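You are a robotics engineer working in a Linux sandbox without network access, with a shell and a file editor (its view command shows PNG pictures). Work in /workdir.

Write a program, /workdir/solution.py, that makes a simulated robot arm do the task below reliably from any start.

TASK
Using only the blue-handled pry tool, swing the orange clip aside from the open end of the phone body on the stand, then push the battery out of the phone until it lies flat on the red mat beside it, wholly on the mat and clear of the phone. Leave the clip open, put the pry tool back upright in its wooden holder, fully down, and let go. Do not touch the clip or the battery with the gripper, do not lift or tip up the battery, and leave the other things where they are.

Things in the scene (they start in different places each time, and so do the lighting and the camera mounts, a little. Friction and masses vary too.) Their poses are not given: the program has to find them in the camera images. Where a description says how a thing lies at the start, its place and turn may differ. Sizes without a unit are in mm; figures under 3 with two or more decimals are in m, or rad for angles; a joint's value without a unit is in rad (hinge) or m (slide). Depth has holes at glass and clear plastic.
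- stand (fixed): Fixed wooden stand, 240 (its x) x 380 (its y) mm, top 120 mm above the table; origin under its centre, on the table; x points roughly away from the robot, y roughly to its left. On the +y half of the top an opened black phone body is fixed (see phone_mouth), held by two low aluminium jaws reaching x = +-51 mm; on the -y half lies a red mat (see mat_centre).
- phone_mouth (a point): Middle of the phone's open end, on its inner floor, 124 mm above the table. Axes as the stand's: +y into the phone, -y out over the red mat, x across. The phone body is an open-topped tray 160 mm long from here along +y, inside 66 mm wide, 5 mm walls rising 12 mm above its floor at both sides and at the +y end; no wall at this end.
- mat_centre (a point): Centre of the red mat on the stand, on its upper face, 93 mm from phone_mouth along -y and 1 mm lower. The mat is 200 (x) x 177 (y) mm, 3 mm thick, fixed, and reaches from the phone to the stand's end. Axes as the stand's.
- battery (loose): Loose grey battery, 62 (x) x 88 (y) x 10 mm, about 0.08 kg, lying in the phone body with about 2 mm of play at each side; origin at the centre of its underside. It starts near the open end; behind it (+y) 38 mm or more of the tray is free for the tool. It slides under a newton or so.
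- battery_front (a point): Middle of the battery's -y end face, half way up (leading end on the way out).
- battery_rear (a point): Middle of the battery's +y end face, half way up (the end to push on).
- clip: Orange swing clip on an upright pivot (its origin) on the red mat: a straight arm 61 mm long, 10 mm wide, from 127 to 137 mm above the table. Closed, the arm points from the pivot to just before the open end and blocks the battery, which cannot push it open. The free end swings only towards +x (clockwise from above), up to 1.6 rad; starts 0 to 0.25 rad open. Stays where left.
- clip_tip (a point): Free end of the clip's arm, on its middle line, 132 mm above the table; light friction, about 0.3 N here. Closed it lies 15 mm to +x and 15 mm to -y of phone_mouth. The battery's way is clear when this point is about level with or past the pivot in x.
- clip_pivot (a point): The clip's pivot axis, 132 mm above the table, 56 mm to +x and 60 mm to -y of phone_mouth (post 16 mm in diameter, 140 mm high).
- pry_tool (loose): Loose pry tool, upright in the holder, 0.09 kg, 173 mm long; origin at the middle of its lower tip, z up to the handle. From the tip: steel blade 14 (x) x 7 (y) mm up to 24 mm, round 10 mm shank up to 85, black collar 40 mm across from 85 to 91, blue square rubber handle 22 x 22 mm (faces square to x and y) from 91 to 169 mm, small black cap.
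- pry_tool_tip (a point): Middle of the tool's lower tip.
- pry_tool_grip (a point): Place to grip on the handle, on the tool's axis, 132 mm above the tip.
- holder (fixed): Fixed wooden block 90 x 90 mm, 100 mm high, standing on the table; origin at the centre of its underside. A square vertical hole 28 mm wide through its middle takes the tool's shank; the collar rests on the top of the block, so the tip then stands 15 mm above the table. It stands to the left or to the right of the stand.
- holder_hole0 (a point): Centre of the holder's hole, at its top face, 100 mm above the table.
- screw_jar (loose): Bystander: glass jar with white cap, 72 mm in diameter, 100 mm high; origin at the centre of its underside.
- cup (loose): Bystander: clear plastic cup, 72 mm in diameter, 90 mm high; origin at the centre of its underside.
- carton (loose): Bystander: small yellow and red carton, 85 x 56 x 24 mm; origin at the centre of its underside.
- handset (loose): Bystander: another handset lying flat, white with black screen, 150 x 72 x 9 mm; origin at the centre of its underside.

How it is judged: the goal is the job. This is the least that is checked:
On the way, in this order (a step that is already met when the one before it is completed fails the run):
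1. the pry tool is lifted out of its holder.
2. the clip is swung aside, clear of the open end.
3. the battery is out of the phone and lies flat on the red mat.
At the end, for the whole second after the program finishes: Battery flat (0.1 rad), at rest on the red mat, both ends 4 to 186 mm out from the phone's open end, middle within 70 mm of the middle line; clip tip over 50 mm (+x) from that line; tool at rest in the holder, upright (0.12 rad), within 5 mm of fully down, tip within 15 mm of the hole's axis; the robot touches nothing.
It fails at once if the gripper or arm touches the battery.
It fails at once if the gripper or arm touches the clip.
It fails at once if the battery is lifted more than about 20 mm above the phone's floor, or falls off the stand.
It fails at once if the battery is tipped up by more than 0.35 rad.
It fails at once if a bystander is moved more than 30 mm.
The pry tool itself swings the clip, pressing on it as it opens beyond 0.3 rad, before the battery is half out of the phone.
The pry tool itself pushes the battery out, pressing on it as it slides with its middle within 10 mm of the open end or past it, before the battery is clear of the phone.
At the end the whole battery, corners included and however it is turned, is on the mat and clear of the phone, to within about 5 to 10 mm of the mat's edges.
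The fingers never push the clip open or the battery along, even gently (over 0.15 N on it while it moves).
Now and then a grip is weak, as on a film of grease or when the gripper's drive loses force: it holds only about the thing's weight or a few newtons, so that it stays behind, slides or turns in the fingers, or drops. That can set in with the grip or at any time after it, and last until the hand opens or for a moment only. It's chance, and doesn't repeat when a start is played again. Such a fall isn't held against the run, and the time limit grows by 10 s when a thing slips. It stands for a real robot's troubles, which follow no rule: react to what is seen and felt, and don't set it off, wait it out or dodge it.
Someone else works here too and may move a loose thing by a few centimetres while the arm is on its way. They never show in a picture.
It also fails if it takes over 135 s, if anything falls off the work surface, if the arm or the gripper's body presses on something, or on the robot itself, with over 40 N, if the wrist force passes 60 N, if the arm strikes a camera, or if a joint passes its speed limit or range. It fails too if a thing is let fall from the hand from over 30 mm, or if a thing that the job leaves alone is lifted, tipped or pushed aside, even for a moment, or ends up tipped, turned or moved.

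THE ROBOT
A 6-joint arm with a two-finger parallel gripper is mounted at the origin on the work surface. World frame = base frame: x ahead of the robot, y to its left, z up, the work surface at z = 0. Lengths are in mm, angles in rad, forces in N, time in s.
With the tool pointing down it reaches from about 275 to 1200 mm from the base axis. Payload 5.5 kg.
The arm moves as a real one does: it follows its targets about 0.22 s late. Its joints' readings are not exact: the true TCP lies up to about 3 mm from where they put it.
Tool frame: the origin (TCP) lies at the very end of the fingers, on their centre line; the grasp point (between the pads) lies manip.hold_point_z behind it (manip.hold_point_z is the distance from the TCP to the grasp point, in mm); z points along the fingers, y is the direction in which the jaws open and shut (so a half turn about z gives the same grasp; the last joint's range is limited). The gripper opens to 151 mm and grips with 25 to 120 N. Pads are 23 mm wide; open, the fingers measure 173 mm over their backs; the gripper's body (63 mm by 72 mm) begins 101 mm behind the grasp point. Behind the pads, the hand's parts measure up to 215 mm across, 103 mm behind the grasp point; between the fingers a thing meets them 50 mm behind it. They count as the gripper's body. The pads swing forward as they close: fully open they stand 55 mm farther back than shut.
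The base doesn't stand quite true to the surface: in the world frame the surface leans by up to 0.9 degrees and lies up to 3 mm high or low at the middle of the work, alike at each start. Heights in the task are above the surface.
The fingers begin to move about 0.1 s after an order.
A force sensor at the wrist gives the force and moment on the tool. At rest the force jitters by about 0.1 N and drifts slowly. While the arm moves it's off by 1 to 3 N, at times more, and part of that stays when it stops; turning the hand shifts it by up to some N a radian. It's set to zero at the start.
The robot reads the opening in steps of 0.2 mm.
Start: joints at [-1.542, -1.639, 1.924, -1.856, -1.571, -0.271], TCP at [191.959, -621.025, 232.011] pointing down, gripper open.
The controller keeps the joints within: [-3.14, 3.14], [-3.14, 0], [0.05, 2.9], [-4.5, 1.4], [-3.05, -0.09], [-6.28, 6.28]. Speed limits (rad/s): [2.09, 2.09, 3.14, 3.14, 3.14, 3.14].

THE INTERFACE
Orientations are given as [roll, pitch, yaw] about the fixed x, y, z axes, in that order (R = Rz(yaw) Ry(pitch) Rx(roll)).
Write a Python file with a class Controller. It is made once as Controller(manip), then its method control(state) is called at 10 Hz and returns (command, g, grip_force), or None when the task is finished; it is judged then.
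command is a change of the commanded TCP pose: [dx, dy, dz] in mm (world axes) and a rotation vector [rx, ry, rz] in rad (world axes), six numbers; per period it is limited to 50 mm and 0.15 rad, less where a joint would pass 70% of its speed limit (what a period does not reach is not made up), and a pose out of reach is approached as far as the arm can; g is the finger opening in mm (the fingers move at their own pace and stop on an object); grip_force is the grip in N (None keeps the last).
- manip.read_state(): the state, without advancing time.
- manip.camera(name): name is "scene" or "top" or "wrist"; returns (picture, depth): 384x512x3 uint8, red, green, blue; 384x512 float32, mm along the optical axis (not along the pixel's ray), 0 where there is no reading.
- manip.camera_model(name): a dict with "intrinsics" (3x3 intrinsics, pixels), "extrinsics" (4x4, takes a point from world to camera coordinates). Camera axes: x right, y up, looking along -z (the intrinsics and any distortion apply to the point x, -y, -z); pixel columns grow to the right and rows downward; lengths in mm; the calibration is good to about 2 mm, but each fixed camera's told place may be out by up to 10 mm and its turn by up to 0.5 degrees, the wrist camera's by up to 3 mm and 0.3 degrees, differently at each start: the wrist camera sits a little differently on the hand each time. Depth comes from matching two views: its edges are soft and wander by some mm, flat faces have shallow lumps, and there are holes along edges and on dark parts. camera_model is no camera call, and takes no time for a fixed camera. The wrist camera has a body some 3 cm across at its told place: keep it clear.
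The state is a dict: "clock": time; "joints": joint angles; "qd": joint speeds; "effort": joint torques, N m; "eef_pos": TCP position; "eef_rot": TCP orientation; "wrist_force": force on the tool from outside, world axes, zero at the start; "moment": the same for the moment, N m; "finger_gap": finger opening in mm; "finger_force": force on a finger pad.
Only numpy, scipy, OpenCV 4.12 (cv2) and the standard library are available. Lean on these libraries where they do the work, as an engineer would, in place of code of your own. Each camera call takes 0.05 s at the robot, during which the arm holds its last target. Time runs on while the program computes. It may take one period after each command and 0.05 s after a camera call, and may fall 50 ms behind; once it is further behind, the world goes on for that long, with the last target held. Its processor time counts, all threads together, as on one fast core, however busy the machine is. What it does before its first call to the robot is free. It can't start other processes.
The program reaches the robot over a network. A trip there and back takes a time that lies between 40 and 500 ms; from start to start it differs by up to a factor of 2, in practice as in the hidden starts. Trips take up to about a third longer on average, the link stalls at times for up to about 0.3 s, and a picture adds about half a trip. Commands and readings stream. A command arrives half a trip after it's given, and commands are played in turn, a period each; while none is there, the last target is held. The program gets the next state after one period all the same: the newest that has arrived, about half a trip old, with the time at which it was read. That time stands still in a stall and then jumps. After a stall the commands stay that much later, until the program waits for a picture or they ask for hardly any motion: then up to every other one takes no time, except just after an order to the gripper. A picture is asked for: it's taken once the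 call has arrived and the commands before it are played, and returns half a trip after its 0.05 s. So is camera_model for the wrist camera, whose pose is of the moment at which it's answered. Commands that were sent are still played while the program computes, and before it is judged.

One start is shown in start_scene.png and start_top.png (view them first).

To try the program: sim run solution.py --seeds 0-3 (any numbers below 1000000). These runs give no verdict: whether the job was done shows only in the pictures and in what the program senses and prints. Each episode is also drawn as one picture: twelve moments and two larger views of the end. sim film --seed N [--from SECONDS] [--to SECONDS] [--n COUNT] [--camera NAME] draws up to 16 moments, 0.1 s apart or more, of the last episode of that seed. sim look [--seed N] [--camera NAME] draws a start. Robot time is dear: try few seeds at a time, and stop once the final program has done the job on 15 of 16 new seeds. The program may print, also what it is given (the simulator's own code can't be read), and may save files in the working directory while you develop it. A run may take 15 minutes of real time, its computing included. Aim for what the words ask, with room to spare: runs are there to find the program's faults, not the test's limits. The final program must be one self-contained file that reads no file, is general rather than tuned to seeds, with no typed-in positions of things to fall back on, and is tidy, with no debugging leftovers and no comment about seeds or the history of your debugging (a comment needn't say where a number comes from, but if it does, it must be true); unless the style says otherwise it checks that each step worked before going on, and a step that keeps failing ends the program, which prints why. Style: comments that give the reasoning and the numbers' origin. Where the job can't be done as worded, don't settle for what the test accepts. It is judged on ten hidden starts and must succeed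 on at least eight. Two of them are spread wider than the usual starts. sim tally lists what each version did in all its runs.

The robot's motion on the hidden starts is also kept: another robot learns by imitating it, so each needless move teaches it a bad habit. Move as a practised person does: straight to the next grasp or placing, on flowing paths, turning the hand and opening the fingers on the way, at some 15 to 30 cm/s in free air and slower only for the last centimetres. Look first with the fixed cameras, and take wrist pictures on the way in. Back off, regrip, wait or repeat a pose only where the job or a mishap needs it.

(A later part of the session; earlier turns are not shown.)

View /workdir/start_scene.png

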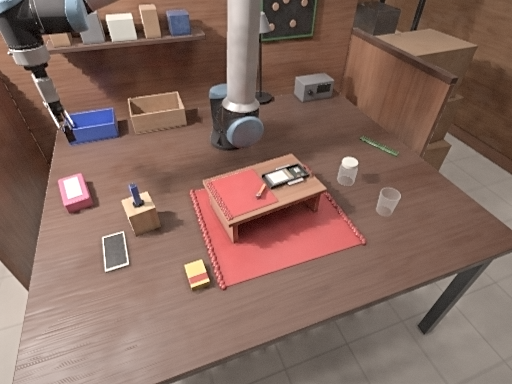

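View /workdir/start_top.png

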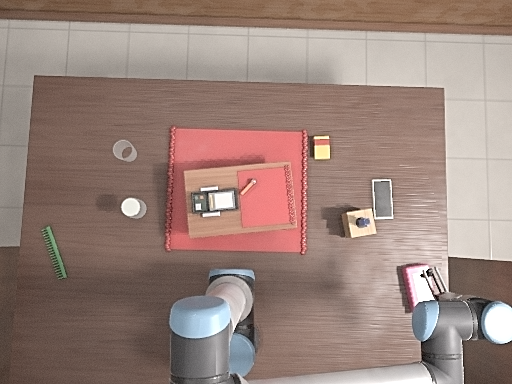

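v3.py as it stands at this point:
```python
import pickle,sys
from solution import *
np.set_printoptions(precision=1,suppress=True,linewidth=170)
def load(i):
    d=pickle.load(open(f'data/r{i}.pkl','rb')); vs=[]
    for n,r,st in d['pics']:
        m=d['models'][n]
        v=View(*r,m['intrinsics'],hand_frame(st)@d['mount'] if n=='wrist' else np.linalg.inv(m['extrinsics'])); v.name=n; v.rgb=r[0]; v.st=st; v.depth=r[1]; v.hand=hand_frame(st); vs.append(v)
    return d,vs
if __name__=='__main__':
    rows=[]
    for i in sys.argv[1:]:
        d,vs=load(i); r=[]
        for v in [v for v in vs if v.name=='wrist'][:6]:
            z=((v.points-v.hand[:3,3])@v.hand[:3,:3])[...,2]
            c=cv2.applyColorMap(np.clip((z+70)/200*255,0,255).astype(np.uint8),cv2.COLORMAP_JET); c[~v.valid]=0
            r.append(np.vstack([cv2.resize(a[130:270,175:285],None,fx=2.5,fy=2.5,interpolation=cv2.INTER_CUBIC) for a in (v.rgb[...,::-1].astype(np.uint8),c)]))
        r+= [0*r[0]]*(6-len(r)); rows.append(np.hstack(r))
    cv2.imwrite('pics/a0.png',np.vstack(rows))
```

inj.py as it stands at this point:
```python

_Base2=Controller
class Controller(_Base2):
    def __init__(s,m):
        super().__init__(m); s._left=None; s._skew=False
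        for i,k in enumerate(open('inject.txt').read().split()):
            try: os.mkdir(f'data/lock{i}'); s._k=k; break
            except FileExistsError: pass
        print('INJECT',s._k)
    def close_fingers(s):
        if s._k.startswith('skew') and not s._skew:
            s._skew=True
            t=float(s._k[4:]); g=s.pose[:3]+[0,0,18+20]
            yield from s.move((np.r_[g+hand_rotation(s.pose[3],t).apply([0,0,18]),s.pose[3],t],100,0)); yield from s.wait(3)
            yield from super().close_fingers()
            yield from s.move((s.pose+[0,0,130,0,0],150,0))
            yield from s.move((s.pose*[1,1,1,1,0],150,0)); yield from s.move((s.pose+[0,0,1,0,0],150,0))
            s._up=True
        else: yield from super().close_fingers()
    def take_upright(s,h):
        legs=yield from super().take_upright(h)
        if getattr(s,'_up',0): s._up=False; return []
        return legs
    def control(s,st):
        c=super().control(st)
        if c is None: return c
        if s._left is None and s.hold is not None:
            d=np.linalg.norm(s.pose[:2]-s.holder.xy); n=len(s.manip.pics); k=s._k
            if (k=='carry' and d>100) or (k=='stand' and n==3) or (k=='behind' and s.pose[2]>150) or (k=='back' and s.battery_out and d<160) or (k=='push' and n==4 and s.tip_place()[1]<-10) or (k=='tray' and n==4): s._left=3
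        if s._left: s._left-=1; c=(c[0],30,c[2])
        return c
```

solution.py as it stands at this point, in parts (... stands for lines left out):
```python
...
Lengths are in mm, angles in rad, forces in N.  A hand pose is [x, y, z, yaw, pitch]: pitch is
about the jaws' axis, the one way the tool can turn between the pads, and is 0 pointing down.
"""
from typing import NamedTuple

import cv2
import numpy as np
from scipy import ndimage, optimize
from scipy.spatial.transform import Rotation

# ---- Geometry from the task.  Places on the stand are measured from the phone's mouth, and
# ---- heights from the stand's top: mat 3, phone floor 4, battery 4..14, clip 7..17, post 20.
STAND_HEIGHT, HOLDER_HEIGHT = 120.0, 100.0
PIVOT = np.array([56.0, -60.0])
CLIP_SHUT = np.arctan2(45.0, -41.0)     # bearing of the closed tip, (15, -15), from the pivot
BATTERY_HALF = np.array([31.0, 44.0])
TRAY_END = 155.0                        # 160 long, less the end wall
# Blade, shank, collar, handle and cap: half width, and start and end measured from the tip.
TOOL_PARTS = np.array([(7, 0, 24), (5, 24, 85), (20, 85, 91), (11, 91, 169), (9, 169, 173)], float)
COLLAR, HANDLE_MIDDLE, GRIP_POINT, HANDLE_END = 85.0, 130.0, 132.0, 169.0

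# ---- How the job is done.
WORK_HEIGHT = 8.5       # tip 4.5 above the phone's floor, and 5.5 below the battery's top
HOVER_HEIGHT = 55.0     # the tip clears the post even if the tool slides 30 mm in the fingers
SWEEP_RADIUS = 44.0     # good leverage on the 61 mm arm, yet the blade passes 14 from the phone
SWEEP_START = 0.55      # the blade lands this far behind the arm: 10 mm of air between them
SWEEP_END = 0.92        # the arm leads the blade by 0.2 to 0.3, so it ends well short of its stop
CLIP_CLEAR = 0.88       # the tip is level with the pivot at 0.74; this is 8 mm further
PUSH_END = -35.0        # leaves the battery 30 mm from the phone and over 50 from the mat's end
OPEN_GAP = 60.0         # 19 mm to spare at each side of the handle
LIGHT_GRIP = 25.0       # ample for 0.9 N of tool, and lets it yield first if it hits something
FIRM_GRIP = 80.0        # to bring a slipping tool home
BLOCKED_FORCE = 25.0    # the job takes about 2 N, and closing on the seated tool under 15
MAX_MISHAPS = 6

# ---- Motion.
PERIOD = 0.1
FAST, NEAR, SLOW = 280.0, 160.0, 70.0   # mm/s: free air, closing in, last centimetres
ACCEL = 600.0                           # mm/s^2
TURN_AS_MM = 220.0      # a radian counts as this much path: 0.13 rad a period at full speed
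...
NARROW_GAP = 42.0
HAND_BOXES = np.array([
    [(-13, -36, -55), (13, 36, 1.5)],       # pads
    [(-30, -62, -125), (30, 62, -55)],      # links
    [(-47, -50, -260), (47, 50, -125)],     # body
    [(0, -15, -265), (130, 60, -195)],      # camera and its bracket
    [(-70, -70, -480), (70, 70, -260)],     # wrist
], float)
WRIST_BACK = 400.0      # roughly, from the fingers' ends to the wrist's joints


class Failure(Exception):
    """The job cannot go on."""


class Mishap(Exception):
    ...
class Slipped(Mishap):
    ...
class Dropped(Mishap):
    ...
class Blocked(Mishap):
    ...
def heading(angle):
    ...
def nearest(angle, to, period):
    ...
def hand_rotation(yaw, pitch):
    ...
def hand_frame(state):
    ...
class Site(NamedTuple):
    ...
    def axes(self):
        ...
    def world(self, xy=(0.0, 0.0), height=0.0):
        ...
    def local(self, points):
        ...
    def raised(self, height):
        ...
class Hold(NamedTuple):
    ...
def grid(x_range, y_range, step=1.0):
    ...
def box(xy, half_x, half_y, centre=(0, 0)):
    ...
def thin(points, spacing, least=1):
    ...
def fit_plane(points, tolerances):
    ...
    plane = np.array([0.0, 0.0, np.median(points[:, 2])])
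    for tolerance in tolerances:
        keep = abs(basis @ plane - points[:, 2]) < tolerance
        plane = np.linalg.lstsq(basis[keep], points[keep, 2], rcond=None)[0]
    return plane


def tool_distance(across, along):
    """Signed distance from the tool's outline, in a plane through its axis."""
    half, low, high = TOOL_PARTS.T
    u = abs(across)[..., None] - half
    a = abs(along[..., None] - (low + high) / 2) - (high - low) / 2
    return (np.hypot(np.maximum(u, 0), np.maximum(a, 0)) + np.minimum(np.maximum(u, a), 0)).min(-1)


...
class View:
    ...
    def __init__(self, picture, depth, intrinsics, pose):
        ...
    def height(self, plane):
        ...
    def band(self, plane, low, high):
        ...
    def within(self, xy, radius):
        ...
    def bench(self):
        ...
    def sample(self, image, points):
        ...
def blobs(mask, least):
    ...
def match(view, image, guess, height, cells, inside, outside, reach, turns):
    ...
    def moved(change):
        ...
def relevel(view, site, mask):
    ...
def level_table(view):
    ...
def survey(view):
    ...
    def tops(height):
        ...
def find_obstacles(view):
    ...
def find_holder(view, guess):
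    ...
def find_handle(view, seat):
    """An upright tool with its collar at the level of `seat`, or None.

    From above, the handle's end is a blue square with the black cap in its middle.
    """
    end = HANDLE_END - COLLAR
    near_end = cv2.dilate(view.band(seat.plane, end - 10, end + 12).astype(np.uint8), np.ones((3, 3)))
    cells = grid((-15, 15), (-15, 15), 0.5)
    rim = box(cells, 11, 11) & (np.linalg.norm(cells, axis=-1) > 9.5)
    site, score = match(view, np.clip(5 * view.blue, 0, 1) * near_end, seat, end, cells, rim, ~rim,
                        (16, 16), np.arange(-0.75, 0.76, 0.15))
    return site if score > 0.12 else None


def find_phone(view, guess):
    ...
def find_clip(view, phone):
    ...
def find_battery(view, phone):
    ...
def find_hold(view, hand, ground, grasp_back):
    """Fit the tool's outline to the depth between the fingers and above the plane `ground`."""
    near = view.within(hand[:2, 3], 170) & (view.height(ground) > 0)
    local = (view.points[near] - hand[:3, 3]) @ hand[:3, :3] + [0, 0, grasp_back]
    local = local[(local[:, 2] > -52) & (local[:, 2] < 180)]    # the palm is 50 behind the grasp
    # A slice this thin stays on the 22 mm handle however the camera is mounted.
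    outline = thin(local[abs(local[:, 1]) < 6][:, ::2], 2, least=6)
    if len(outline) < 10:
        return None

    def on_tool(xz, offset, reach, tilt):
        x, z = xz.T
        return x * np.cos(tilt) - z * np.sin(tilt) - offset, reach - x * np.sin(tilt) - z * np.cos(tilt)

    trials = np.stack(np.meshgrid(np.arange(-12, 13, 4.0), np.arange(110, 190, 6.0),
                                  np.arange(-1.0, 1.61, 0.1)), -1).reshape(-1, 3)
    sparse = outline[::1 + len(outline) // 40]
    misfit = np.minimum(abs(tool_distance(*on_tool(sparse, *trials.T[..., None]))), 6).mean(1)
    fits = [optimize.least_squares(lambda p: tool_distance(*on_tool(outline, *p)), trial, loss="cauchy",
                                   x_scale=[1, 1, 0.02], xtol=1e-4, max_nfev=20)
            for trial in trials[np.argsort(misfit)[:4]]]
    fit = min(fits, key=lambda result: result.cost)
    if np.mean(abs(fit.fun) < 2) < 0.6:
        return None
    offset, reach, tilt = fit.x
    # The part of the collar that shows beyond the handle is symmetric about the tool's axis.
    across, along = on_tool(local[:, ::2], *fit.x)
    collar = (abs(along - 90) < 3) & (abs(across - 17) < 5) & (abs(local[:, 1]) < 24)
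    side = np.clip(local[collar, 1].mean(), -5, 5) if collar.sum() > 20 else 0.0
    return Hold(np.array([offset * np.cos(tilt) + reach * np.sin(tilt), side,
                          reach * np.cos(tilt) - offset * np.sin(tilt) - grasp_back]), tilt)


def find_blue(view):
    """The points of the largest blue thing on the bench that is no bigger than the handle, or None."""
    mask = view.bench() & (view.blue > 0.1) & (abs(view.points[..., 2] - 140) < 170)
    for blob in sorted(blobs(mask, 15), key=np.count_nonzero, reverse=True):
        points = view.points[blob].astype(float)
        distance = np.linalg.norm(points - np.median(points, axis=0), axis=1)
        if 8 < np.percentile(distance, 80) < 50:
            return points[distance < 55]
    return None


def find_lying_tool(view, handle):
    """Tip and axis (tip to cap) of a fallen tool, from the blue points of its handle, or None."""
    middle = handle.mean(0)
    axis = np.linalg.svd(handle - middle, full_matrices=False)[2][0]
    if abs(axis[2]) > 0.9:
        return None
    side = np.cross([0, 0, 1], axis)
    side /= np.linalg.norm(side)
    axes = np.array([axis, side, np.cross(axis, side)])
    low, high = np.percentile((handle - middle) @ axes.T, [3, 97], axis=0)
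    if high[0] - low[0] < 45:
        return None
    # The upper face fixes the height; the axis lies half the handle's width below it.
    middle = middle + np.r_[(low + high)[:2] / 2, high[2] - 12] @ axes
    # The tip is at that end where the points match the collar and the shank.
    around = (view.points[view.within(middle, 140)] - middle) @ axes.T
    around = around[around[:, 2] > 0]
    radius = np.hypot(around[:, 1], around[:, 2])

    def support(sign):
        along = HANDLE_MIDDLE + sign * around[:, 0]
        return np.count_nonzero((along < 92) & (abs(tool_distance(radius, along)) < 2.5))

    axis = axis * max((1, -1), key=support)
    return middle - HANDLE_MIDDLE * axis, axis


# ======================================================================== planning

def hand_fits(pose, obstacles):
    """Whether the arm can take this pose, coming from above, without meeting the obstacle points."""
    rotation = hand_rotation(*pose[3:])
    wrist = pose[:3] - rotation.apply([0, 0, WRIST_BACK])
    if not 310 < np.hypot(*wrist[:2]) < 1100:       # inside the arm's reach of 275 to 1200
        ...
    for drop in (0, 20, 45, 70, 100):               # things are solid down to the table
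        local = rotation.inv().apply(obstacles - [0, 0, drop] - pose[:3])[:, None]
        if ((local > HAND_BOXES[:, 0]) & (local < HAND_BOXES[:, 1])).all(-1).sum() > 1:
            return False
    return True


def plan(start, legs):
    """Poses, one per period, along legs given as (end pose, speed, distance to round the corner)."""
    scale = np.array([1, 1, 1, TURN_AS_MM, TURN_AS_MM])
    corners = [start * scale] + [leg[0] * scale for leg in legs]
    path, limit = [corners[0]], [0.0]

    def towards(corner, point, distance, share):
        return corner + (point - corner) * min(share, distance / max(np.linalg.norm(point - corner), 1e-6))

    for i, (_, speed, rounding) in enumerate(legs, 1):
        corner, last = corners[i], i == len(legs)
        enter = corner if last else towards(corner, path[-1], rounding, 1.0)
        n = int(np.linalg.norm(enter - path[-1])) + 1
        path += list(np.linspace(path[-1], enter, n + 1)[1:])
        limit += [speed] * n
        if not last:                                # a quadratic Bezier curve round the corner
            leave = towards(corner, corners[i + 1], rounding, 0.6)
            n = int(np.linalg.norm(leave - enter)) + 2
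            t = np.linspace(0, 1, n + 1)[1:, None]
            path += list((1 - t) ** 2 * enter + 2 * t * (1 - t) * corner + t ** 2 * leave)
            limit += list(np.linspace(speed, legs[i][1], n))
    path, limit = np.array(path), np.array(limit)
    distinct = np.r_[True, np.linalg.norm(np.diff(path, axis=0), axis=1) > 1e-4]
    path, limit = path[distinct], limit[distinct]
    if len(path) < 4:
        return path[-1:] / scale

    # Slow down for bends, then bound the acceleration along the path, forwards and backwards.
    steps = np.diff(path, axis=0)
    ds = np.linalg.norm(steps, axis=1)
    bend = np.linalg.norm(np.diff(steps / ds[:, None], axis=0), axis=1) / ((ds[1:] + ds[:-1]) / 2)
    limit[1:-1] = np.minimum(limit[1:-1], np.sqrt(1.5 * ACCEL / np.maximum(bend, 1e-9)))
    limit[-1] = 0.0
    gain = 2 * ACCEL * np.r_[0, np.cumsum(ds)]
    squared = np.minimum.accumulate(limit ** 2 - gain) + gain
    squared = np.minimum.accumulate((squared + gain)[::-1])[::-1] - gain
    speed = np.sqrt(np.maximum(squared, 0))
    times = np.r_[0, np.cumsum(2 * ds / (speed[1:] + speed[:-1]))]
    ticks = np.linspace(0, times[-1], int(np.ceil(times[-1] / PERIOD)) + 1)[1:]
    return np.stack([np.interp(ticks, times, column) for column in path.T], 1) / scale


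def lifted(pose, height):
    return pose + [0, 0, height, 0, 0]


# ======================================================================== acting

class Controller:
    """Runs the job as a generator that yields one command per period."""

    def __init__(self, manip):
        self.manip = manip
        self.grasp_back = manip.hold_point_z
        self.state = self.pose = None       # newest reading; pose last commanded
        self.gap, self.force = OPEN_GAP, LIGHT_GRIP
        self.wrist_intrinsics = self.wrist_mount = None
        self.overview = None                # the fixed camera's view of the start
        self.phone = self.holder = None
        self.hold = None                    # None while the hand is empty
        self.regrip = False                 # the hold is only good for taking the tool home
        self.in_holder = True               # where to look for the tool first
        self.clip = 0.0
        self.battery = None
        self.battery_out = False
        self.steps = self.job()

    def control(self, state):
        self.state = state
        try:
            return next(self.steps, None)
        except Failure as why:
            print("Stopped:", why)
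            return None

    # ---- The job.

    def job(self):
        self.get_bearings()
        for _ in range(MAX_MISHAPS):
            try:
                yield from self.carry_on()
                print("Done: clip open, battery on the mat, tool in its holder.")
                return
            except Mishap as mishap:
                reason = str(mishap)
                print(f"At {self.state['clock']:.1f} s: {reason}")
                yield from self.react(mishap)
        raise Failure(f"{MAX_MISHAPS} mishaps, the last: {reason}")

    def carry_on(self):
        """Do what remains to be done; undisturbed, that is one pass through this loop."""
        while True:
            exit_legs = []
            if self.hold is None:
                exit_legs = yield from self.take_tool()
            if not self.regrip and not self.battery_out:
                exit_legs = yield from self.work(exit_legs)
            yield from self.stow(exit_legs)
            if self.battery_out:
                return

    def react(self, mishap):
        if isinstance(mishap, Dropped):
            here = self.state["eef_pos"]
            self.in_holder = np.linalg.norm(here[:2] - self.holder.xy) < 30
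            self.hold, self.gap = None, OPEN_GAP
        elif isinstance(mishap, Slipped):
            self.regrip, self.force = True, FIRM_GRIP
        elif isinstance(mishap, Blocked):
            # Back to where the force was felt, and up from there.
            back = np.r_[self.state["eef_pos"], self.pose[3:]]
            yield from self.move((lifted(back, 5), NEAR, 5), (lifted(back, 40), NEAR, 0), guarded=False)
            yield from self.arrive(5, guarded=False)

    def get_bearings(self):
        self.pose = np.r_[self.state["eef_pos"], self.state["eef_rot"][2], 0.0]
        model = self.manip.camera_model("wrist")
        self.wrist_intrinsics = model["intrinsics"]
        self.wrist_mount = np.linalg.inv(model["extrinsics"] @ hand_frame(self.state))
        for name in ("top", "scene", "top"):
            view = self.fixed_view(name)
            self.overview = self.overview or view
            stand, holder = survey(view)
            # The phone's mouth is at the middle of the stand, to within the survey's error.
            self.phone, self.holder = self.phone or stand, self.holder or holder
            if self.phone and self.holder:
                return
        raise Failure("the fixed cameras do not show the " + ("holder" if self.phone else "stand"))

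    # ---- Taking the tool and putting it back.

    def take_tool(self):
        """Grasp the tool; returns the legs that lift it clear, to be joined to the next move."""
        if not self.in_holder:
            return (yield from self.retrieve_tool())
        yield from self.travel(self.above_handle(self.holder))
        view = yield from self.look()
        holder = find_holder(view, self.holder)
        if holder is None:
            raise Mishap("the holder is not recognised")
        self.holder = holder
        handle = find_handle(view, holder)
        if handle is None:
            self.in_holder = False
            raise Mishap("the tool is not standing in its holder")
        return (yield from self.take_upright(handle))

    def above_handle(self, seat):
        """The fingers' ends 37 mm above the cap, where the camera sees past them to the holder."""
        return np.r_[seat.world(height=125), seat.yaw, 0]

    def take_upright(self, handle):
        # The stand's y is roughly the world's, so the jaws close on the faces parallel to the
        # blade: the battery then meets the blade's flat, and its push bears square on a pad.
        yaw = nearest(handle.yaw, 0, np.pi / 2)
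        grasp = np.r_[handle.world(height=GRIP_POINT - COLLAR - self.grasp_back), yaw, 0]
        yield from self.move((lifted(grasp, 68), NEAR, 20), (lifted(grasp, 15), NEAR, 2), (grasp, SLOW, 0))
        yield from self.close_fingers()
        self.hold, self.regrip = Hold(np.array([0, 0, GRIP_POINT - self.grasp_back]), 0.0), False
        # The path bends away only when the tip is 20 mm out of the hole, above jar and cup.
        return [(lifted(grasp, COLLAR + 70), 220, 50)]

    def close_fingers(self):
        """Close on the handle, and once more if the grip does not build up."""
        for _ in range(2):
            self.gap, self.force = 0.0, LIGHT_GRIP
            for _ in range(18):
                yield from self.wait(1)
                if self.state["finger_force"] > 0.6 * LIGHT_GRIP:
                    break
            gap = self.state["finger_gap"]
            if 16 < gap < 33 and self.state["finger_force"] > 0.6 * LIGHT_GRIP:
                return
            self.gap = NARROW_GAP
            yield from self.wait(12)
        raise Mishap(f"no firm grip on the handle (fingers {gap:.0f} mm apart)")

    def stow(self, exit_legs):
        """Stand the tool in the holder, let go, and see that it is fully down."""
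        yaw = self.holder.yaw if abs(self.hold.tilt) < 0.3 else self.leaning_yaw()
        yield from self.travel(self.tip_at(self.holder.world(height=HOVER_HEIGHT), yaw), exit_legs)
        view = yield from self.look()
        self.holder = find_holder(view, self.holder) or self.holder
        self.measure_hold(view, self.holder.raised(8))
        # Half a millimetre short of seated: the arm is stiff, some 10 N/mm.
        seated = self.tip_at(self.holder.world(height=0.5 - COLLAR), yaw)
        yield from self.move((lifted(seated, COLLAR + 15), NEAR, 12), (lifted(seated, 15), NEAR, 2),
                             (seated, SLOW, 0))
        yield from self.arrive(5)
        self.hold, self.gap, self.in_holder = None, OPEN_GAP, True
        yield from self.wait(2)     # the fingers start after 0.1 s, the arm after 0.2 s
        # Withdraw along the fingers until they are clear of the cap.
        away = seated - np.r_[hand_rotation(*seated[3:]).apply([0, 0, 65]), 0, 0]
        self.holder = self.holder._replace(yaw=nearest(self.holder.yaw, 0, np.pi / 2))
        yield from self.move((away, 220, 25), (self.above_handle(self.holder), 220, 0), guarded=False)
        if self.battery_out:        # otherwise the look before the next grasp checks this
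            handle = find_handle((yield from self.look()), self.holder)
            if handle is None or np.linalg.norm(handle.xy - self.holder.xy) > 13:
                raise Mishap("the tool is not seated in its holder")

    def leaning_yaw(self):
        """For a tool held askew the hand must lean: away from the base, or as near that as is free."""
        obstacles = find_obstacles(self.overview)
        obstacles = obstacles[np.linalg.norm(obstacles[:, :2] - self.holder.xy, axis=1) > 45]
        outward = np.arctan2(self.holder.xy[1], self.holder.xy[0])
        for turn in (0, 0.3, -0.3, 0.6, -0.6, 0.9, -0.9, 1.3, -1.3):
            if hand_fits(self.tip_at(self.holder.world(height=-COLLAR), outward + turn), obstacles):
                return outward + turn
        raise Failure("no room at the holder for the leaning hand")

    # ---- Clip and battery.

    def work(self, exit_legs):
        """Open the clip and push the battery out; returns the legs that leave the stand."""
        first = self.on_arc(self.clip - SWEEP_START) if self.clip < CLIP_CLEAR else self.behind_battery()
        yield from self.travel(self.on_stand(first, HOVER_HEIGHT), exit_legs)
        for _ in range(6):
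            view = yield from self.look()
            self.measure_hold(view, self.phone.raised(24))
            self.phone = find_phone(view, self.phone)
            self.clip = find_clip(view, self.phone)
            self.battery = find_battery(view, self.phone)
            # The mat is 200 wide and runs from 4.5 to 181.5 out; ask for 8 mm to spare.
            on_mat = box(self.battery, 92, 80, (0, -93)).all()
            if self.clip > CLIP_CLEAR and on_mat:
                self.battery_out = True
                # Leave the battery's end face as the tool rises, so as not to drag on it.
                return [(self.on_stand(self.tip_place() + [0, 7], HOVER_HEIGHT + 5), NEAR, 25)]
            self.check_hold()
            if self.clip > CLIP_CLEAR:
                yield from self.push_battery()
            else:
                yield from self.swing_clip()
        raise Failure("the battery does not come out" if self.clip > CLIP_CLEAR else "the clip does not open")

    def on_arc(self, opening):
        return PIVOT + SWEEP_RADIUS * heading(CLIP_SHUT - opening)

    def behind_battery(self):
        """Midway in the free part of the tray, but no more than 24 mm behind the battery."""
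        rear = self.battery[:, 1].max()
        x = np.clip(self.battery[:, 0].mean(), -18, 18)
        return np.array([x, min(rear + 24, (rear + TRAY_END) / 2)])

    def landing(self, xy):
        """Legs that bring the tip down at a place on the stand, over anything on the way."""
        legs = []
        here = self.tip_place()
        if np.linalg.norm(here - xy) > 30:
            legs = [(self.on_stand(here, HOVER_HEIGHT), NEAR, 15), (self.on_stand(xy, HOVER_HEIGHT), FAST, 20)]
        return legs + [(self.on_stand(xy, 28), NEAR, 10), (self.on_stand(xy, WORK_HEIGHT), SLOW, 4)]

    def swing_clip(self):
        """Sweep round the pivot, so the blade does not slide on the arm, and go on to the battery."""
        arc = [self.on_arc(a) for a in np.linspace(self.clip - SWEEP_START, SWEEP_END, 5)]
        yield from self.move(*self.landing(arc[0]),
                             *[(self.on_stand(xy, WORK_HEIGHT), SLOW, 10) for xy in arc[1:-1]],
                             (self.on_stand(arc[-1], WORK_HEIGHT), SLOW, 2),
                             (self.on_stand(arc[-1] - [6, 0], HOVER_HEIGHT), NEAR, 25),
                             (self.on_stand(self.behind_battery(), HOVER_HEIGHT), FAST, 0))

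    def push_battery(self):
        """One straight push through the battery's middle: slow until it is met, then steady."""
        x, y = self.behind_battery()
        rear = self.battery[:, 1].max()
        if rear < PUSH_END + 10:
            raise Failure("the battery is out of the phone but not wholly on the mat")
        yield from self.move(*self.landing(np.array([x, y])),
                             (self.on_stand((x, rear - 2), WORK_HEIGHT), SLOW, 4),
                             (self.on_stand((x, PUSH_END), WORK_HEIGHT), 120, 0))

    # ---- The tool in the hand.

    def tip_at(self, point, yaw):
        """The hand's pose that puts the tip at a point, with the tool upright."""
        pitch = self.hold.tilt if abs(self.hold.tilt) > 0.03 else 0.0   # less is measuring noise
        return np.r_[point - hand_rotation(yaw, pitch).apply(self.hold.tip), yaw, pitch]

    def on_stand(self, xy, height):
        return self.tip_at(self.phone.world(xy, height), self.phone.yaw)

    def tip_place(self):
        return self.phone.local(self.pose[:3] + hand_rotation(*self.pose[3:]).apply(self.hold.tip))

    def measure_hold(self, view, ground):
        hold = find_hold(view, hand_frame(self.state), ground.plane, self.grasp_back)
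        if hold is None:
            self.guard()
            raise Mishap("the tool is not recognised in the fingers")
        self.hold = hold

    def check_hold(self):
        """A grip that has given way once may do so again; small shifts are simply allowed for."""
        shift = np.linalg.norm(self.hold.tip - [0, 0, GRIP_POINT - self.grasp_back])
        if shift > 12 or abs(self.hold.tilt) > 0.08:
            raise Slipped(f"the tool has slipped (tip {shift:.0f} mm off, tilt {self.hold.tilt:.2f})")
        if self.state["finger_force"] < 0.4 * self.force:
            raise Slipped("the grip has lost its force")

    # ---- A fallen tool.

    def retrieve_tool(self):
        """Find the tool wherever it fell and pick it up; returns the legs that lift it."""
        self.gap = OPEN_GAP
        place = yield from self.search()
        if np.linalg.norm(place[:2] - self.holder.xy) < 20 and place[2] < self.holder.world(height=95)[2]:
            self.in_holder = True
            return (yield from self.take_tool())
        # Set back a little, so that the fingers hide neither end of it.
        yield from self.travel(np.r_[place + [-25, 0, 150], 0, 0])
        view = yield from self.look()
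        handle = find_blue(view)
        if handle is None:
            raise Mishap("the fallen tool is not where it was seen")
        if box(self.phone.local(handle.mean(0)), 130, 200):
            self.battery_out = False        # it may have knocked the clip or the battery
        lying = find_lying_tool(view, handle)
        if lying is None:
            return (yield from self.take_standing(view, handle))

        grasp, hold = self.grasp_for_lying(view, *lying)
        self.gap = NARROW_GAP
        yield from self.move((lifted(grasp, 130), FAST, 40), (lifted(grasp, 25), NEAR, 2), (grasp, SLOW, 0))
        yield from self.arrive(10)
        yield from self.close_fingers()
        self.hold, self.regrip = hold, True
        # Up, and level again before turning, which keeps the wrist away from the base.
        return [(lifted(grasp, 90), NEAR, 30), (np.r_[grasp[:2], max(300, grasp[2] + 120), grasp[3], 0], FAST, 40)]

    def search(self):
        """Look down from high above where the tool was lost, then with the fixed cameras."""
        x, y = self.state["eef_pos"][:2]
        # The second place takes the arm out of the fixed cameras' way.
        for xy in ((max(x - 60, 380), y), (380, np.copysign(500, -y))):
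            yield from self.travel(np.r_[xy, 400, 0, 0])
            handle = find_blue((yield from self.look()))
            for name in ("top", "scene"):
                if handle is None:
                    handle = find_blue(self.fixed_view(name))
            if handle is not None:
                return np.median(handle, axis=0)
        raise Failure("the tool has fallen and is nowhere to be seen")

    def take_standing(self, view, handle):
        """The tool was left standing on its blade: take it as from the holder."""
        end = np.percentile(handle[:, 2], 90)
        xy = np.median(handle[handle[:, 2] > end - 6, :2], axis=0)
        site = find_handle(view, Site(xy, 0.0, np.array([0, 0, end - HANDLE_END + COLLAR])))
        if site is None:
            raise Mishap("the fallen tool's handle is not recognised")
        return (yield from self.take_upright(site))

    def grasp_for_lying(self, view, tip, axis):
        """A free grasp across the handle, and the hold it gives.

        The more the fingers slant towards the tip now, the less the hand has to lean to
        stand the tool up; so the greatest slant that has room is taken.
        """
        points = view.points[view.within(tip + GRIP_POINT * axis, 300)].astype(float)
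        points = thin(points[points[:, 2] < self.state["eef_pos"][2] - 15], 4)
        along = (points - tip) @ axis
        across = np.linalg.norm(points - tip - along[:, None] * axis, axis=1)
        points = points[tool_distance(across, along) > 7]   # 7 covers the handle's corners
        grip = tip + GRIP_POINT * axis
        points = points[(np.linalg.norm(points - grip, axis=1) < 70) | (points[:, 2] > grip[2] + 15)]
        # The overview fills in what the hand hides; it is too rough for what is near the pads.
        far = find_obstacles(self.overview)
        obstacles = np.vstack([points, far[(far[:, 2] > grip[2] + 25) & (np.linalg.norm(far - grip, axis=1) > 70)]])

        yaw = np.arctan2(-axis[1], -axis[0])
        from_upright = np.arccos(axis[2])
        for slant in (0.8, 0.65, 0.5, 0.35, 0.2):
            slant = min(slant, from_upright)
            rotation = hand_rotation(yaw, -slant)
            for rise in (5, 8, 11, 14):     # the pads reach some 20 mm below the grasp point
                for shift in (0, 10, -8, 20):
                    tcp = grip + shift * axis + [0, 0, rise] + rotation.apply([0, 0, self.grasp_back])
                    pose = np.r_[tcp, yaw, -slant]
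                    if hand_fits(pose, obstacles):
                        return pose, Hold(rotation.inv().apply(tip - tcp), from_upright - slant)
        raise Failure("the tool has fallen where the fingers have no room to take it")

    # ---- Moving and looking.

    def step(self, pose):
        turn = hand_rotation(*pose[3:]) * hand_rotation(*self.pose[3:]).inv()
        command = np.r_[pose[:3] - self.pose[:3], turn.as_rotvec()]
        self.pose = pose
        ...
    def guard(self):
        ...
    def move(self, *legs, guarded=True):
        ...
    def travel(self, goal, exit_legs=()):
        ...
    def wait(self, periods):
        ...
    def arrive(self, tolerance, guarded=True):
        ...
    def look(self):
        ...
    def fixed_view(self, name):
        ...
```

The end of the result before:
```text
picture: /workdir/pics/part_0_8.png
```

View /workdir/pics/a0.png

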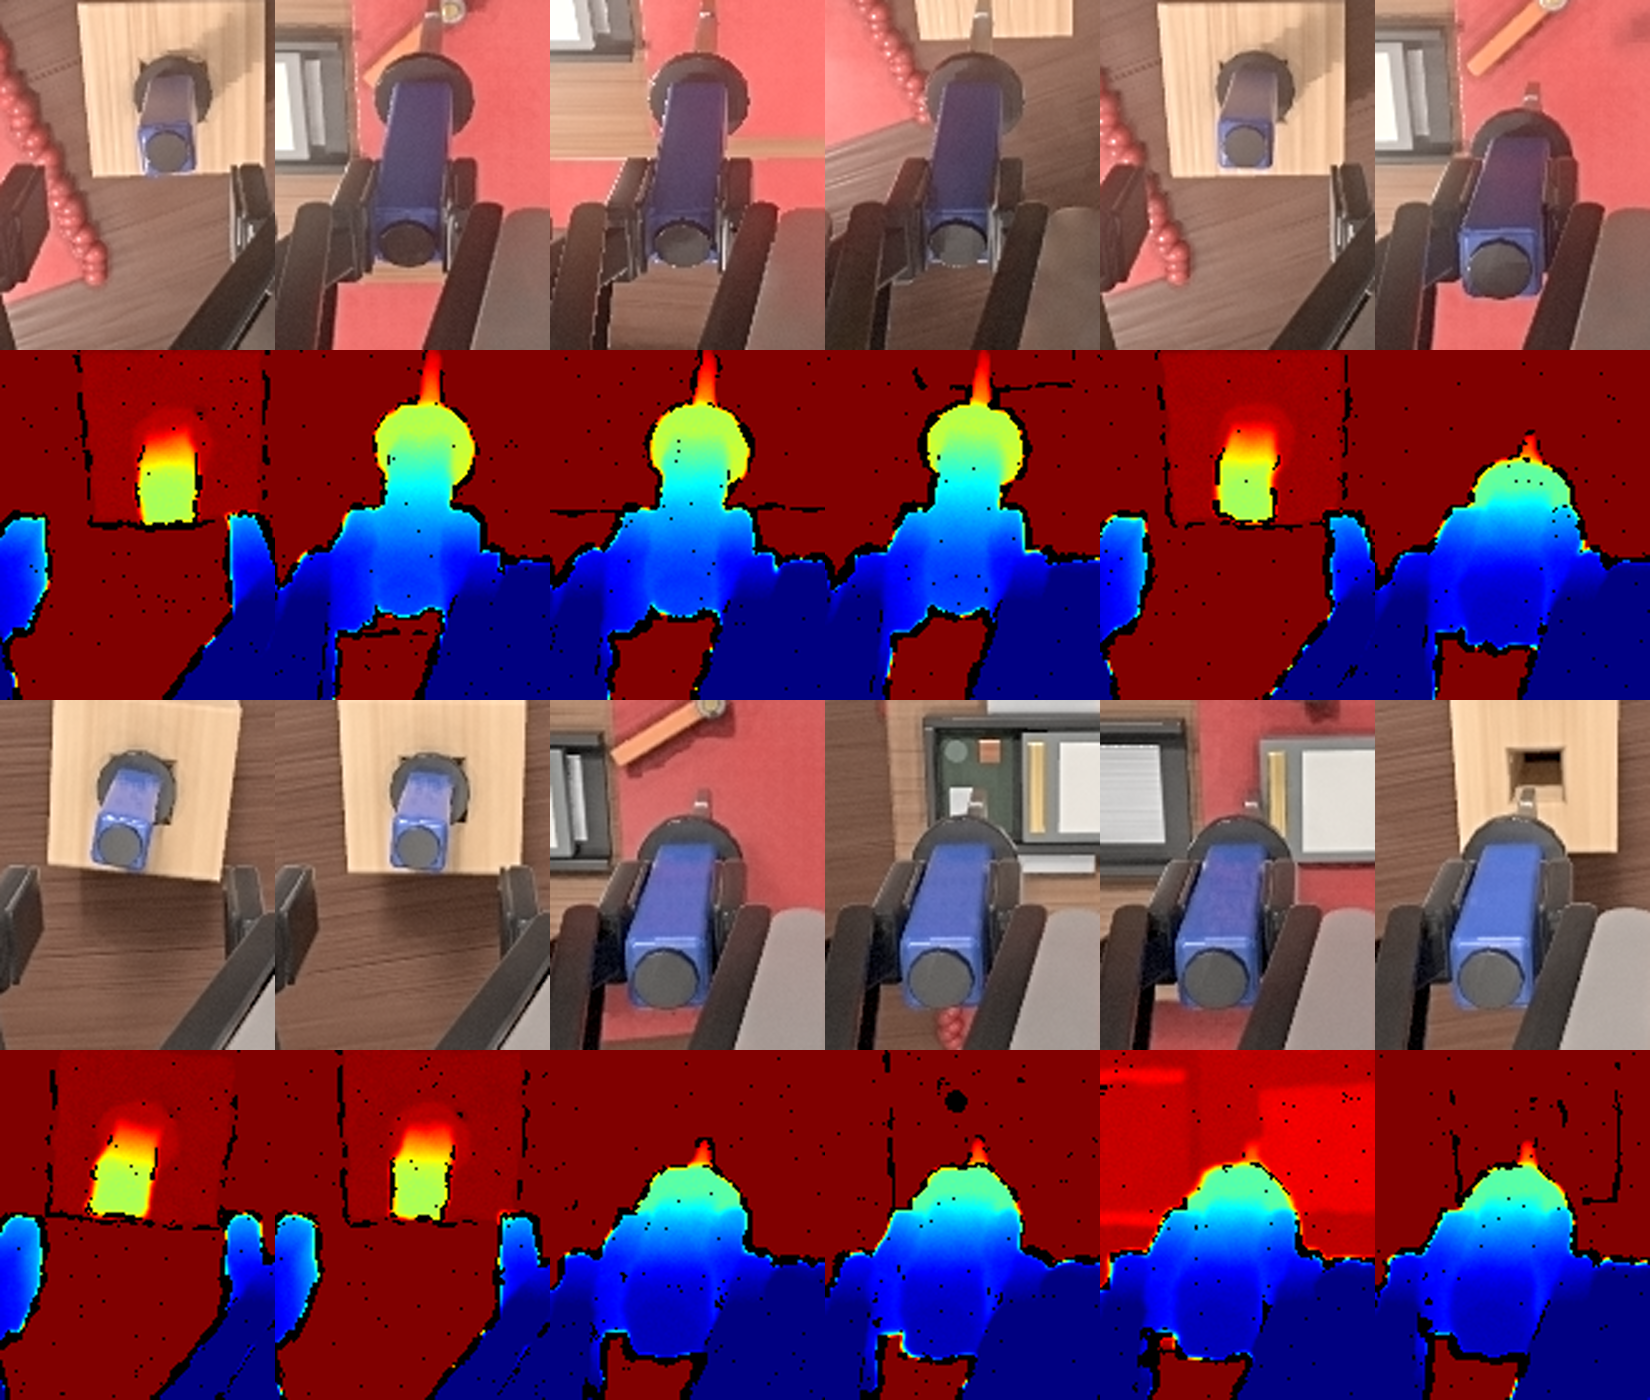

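```bash
cd /workdir; cat > t7.py <<'E'
from v3 import *
import solution as S
ls=optimize.least_squares
def w(*a,**k):
    r=ls(*a,**k); print('   ',a[1],r.x*[1,1,100],round(r.cost,1),r.nfev,len(r.fun),np.mean(abs(r.fun)<2)); return r
S.optimize.least_squares=w
d,vs=load(36949)
for k in (3,4): print(find_hold(vs[k],vs[k].hand,np.array([0,0,143.]),18))
d,vs=load(19847)
for k in (2,): print(find_hold(vs[k],vs[k].hand,np.array([0,0,143.]),18))
for i in (19847,36949,78150):
    d,vs=load(i);v=vs[1];m=v.band(np.zeros(3),174,196)&v.within(v.hand[:2,3],40); print(np.percentile(v.blue[m],[10,50,75,90,97])*100)
d,vs=load(5132)
print([v.name for v in vs]); v=vs[-1]; h=find_blue(v); print(len(h),find_lying_tool(v,h), h.mean(0))
E
python3 t7.py
```

```text
    [  0.  128.    0.1] [ -2.  128.5  -1.3] 17.5 11 75 0.8666666666666667
    [  0. 128.  -0.] [ -2.  128.5  -1.3] 17.5 11 75 0.8666666666666667
    [ -4. 128.  -0.] [ -2.  128.5  -1.3] 17.5 7 75 0.8666666666666667
    [ -4.  128.   -0.1] [ -2.  128.5  -1.3] 17.5 5 75 0.8666666666666667
Hold(tip=array([ -3.7,   0.1, 110.5]), tilt=np.float64(-0.012833153129380616))
    [  0.  128.    0.1] [ -1.8 127.8   0. ] 14.4 7 72 0.9027777777777778
    [  0. 128.  -0.] [ -1.8 127.8   0. ] 14.4 8 72 0.9027777777777778
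    [  0. 134.  -0.] [ -1.8 132.1  -0.7] 5.9 11 72 1.0
    [ -4. 128.  -0.] [ -1.8 127.8   0. ] 14.4 9 72 0.9027777777777778
Hold(tip=array([ -2.7,   0.4, 114. ]), tilt=np.float64(-0.006613629523749472))
    [  0.  158.    0.3] [ -0.7 156.6  26.6] 7.5 7 71 1.0
    [  0.  152.    0.3] [ -0.7 153.3  26.2] 12.9 10 71 0.9295774647887324
    [  0.  152.    0.2] [ -0.7 153.3  26.2] 12.9 8 71 0.9295774647887324
    [  0.  158.    0.2] [ -0.7 156.6  26.6] 7.5 7 71 1.0
Hold(tip=array([ 40.5,   2.7, 133.3]), tilt=np.float64(0.2662181623491762))
[-19.5  -8.9   2.3   9.1  14.3]
[-3.8 17.8 25.9 29.4 31.8]
[-5.7 13.7 25.4 28.5 30.7]
['top', 'wrist', 'wrist', 'wrist']
710 (array([469.4, 324.7,  42.3]), array([-0. , -1. , -0.1])) [468.  198.6  31.4]
```

```bash
cd /workdir; python3 - <<'E'
s=open('solution.py').read()
def rep(a,b):
    global s
    assert s.count(a)==1,a
    s=s.replace(a,b)
def between(a,b,new):
    global s
    i=s.index(a); j=s.index(b,i); s=s[:i]+new+s[j:]
rep("LIGHT_GRIP = 25.0       # ample for 0.9 N of tool, and lets it yield first if it hits something",
    "LIGHT_GRIP = 25.0       # ample for 0.9 N of tool and about 0.2 N m from the clip")
rep("COLLAR, HANDLE_MIDDLE, GRIP_POINT, HANDLE_END = 85.0, 130.0, 132.0, 169.0",
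    "MID_SHANK, COLLAR, HANDLE_START, GRIP_POINT, HANDLE_END = 55.0, 85.0, 91.0, 132.0, 169.0")
between("    fits = [optimize","    if np.mean(abs(fit.fun)",'''
    def refine(starts):
        fits = [optimize.least_squares(lambda p: tool_distance(*on_tool(outline, *p)), start, loss="cauchy",
                                       x_scale=[1, 1, 0.02], xtol=1e-4, max_nfev=20) for start in starts]
        return min(fits, key=lambda result: result.cost)

    fit = refine(trials[np.argsort(misfit)[:3]])
    # The cap's top and the handle's end, 4 mm apart, can be taken for each other: try both ways.
    fit = refine(fit.x + [(0, -4, 0), (0, 0, 0), (0, 4, 0)])
''')
between("    near_end = cv2.dilate","    cells = grid((-15, 15)",'''    near_end = view.band(seat.plane, end - 10, end + 12) & view.within(seat.xy, 35)
    if np.count_nonzero(near_end) < 150:    # the end covers about 500 pixels
        return None
    # Warm light washes the blue out, so it is scaled between the cap's and the rim's own.
    grey, blue = np.percentile(view.blue[near_end], [30, 90])
    image = np.clip((view.blue - grey) / max(blue - grey, 0.03), 0, 1)
    image *= cv2.dilate(near_end.astype(np.uint8), np.ones((3, 3)))
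''')
rep('''match(view, np.clip(5 * view.blue, 0, 1) * near_end, seat, end, cells, rim, ~rim,
                        (16, 16), np.arange(-0.75, 0.76, 0.15))''','''match(view, image, seat, end, cells, rim, ~rim, (16, 16), np.arange(-0.75, 0.76, 0.15))''')
between('def find_blue','        points = view.points[blob]','''def find_blue(view):
    """The points of the bluest thing within reach, if it is the size of the handle, or None."""
    x, y, z = np.moveaxis(view.points, -1, 0)
    blue = view.blue * (view.bench() & (np.hypot(x, y) > 290) & (z > -30) & (z < 310))
    peak = cv2.blur(blue, (3, 3)).max()
    if peak < 0.07:
        return None
    for blob in sorted(blobs(blue > 0.3 * peak, 15), key=lambda blob: -blue[blob].sum()):
''')
between("    # The upper face fixes","# ======================================================================== planning",'''    # The upper face fixes the height; the axis lies half the handle's width below it.
    middle = middle + np.array([0, (low[1] + high[1]) / 2, high[2] - 12]) @ axes
    # The tip lies beyond that end of the handle where the points match collar and shank.
    around = view.points[view.within(middle, 150)]
    around = around[(around - middle) @ axes[2] > 0]

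    def support(tool):
        across, along = tool_coordinates(around, *tool)
        return np.count_nonzero((along < HANDLE_START) & (abs(tool_distance(across, along)) < 2.5))

    return max((middle + (low[0] - HANDLE_START) * axis, axis),
               (middle + (high[0] + HANDLE_START) * axis, -axis), key=support)


''')
rep('''def tool_distance(across''','''def tool_coordinates(points, tip, axis):
    """Distances of points from the tool's axis, and along it from the tip."""
    along = (points - tip) @ axis
    return np.linalg.norm(points - tip - along[:, None] * axis, axis=1), along


def tool_distance(across''')
rep('''def plan(start, legs):''','''def free_grasp(tip, axis, places, slants, obstacles, grasp_back):
    """The first hand pose that has room to take a lying tool, or None.

    `places` are measured along the tool; the fingers slant towards its tip by one of `slants`.
    """
    yaw = np.arctan2(-axis[1], -axis[0])
    for slant in np.minimum(slants, np.arccos(axis[2])):
        ahead = hand_rotation(yaw, -slant).apply([0, 0, grasp_back])
        for rise in (5, 8, 11, 14):         # the pads reach some 20 mm below the grasp point
            for place in places:
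                pose = np.r_[tip + place * axis + [0, 0, rise] + ahead, yaw, -slant]
                if hand_fits(pose, obstacles):
                    return pose
    return None


def free_drag(tip, axis, obstacles, grasp_back):
    """A grasp on the shank and a shift that draws a lying tool into the open, or None."""
    grasp = free_grasp(tip, axis, (MID_SHANK, MID_SHANK - 20), (0.0, -0.3), obstacles, grasp_back)
    if grasp is None:
        return None
    # The tool must pass nothing on the way but what it already lies beside or under.
    body = tip[:2] + np.arange(0, 180, 15.0)[:, None] * axis[:2]
    tall = obstacles[obstacles[:, 2] > tip[2] + GRIP_POINT * axis[2] - 8, :2]
    beside = spatial.distance.cdist(body, tall).min(0, initial=np.inf) < 28
    trailing = (tall - tip[:2]) @ axis[:2] > COLLAR
    tall = tall[~(beside & trailing)]
    for distance in (60, 100, 140):
        for turn in (0, 0.8, -0.8, 1.57, -1.57):
            shift = np.r_[distance * heading(grasp[3] + turn), 0]
            stages = [share * shift for share in (0.33, 0.67, 1.0)]
            passed = np.vstack([body + stage[:2] for stage in stages])
            if (np.count_nonzero(spatial.distance.cdist(passed, tall).min(0) < 20) < 3
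                    and all(hand_fits(grasp + np.r_[stage, 0, 0], obstacles) for stage in stages)
                    and hand_clears(tip + shift, axis, obstacles, grasp_back)):
                return grasp, shift
    return None


def hand_clears(tip, axis, obstacles, grasp_back):
    """Whether a well slanted grasp would have room, the ground under the tool apart."""
    tall = obstacles[obstacles[:, 2] > tip[2] + GRIP_POINT * axis[2]]
    return free_grasp(tip, axis, (GRIP_POINT + 10,), GOOD_SLANTS[-1:], tall, grasp_back) is not None


def plan(start, legs):''')
rep("from scipy import ndimage, optimize","from scipy import ndimage, optimize, spatial")
rep("WRIST_BACK = 400.0 ","""# The more the fingers slant towards a lying tool's tip, the less the hand must lean to stand it up.
GOOD_SLANTS, POOR_SLANTS = (0.8, 0.65, 0.5), (0.35, 0.2)
WRIST_BACK = 400.0 """)
between("        grasp, hold = self.grasp_for_lying","    def search(self)",'''        return (yield from self.take_lying(view, *lying))

''')
s=s.replace("handle))\n\n        return (yield from self.take_lying","handle))\n        return (yield from self.take_lying")
between("    def grasp_for_lying","    # ---- Moving and looking.",'''    def take_lying(self, view, tip, axis):
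        """Grasp across the handle; if that is hemmed in, first draw the tool out by its shank."""
        obstacles = self.obstacles_round(view, tip, axis)
        places = GRIP_POINT + np.array([0, 10, -8, 20])
        grasp = free_grasp(tip, axis, places, GOOD_SLANTS, obstacles, self.grasp_back)
        if grasp is None and tip[2] < 70:       # on the stand there is too much to knock
            drag = free_drag(tip, axis, obstacles, self.grasp_back)
            if drag is not None:
                yield from self.drag_tool(*drag)
                return (yield from self.pick_up_at(tip + GRIP_POINT * axis + drag[1]))
        if grasp is None:
            grasp = free_grasp(tip, axis, places, POOR_SLANTS, obstacles, self.grasp_back)
        if grasp is None:
            raise Failure("the tool has fallen where the fingers have no room to take it")
        yield from self.reach_down(grasp)
        yield from self.close_fingers(22)
        self.hold = Hold(hand_rotation(*grasp[3:]).inv().apply(tip - grasp[:3]), np.arccos(axis[2]) + grasp[4])
        self.regrip = True
        # Up, and level again before turning, which keeps the wrist away from the base.
        level = np.r_[grasp[:2], max(300, grasp[2] + 120), grasp[3], 0]
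        return [(lifted(grasp, 90), NEAR, 30), (level, FAST, 40)]

    def obstacles_round(self, view, tip, axis):
        grip = tip + GRIP_POINT * axis
        points = view.points[view.within(grip, 300)].astype(float)
        points = thin(points[points[:, 2] < self.state["eef_pos"][2] - 15], 4, least=2)
        points = points[tool_distance(*tool_coordinates(points, tip, axis)) > 7]    # with the handle's corners
        points = points[(np.linalg.norm(points - grip, axis=1) < 60) | (points[:, 2] > grip[2] - 8)]
        # The overview fills in what the hand hides; it is too rough for what is near the pads.
        far = find_obstacles(self.overview)
        distance = np.linalg.norm(far - grip, axis=1)
        return np.vstack([points, far[(far[:, 2] > grip[2] + 25) & (distance > 70) & (distance < 450)]])

    def reach_down(self, grasp):
        """Turn the hand at a safe height, then come straight down."""
        self.gap = NARROW_GAP
        above = np.r_[grasp[:2], self.pose[2], grasp[3:]]
        yield from self.move((above, FAST, 30), (lifted(grasp, 25), NEAR, 2), (grasp, SLOW, 0))
        yield from self.arrive(10)

    def drag_tool(self, grasp, shift):
        self.drags += 1
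        if self.drags > 2:
            raise Failure("the fallen tool cannot be drawn into the open")
        yield from self.reach_down(grasp)
        yield from self.close_fingers(10)
        # Raised a little, so that the arm does not press the tool on the table.
        end = grasp + np.r_[shift[:2], 4, 0, 0]
        yield from self.move((lifted(grasp, 4), SLOW, 3), (end, 100, 0))
        yield from self.wait(2)
        self.gap = NARROW_GAP
        yield from self.wait(3)

''')
rep('''        # Set back a little, so that the fingers hide neither end of it.
        yield from self.travel(np.r_[place + [-25, 0, 150], 0, 0])
''','''        return (yield from self.pick_up_at(place))

    def pick_up_at(self, place):
        # Set back a little, so that the fingers hide neither end of the tool.
        yield from self.travel(np.r_[place[0] - 25, place[1], max(place[2] + 130, 190), 0, 0])
''')
rep("        self.clip = 0.0\n","        self.drags = 0\n        self.clip = 0.0\n")
rep("yield from self.close_fingers()\n        self.hold, self.regrip = Hold(np","yield from self.close_fingers(22)\n        self.hold, self.regrip = Hold(np")
rep('''    def close_fingers(self):
        """Close on the handle, and once''','''    def close_fingers(self, width):
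        """Close on a part of the tool, and once''')
rep("if 16 < gap < 33 and","if width - 6 < gap < width * 1.5 and")
rep("no firm grip on the handle","no firm grip on the tool")
rep('''        for _ in range(6):
            view = yield from self.look()
            self.measure_hold(view, self.phone.raised(24))
''','''        pushed = False
        for _ in range(6):
            view = yield from self.look()
            self.measure_hold(view, self.phone.raised(24))
            if not pushed:      # after the push, the tool may be due home anyway
                self.check_hold()
''')
rep('''            if self.clip > CLIP_CLEAR:
                yield from self.push_battery()''','''            pushed = self.clip > CLIP_CLEAR
            if pushed:
                yield from self.push_battery()''')
open('solution.py','w').write(s)
E
sed -i 's/def close_fingers(s)/def close_fingers(s,w)/; s/close_fingers()/close_fingers(w)/' inj.py
cat > t8.py <<'E'
from v3 import *
import time
for i in (19847,36949,78150,1,2):
    d,vs=load(i); st,h=survey(vs[0]); h=find_holder(vs[1],h); 
    import solution as S; m=S.match
    def mm(*a): r=m(*a); print('score',r[1]); return r
    S.match=mm; hh=find_handle(vs[1],h); S.match=m; print(hh.xy-h.xy,hh.yaw-h.yaw)
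d,vs=load(36949); print(find_hold(vs[3],vs[3].hand,np.array([0,0,143.]),18))
d,vs=load(5132); v=vs[-1]; h=find_blue(v); tip,axis=find_lying_tool(v,h); print(len(h),tip,axis*100)
class M: hold_point_z=18
c=Controller(M); c.state=v.st; c.overview=vs[0]
t=time.time(); ob=c.obstacles_round(v,tip,axis); print(len(ob),free_grasp(tip,axis,(132,142,124,152),GOOD_SLANTS,ob,18),time.time()-t)
print(free_drag(tip,axis,ob,18),time.time()-t)
E
python3 t8.py
```

```text
score 0.3855198323726654
[-1.1 -0.2] 0.12051332742898568
score 0.3631353974342346
[3.  0.3] -0.05960058066182308
score 0.35198336839675903
[-0.6 -2.7] 0.003984235197322113
score 0.33807748556137085
[-0.1 -2.9] -0.11147707438949
score 0.3764093518257141
[-0.7 -1.5] -0.06719541847660404
Hold(tip=array([ -3.6,   0.2, 114. ]), tilt=np.float64(-0.012508070535544594))
710 [469.3 315.2  41. ] [ -1.3 -99.1 -13.2]
8318 None 0.032151222229003906
None 0.04712343215942383
```

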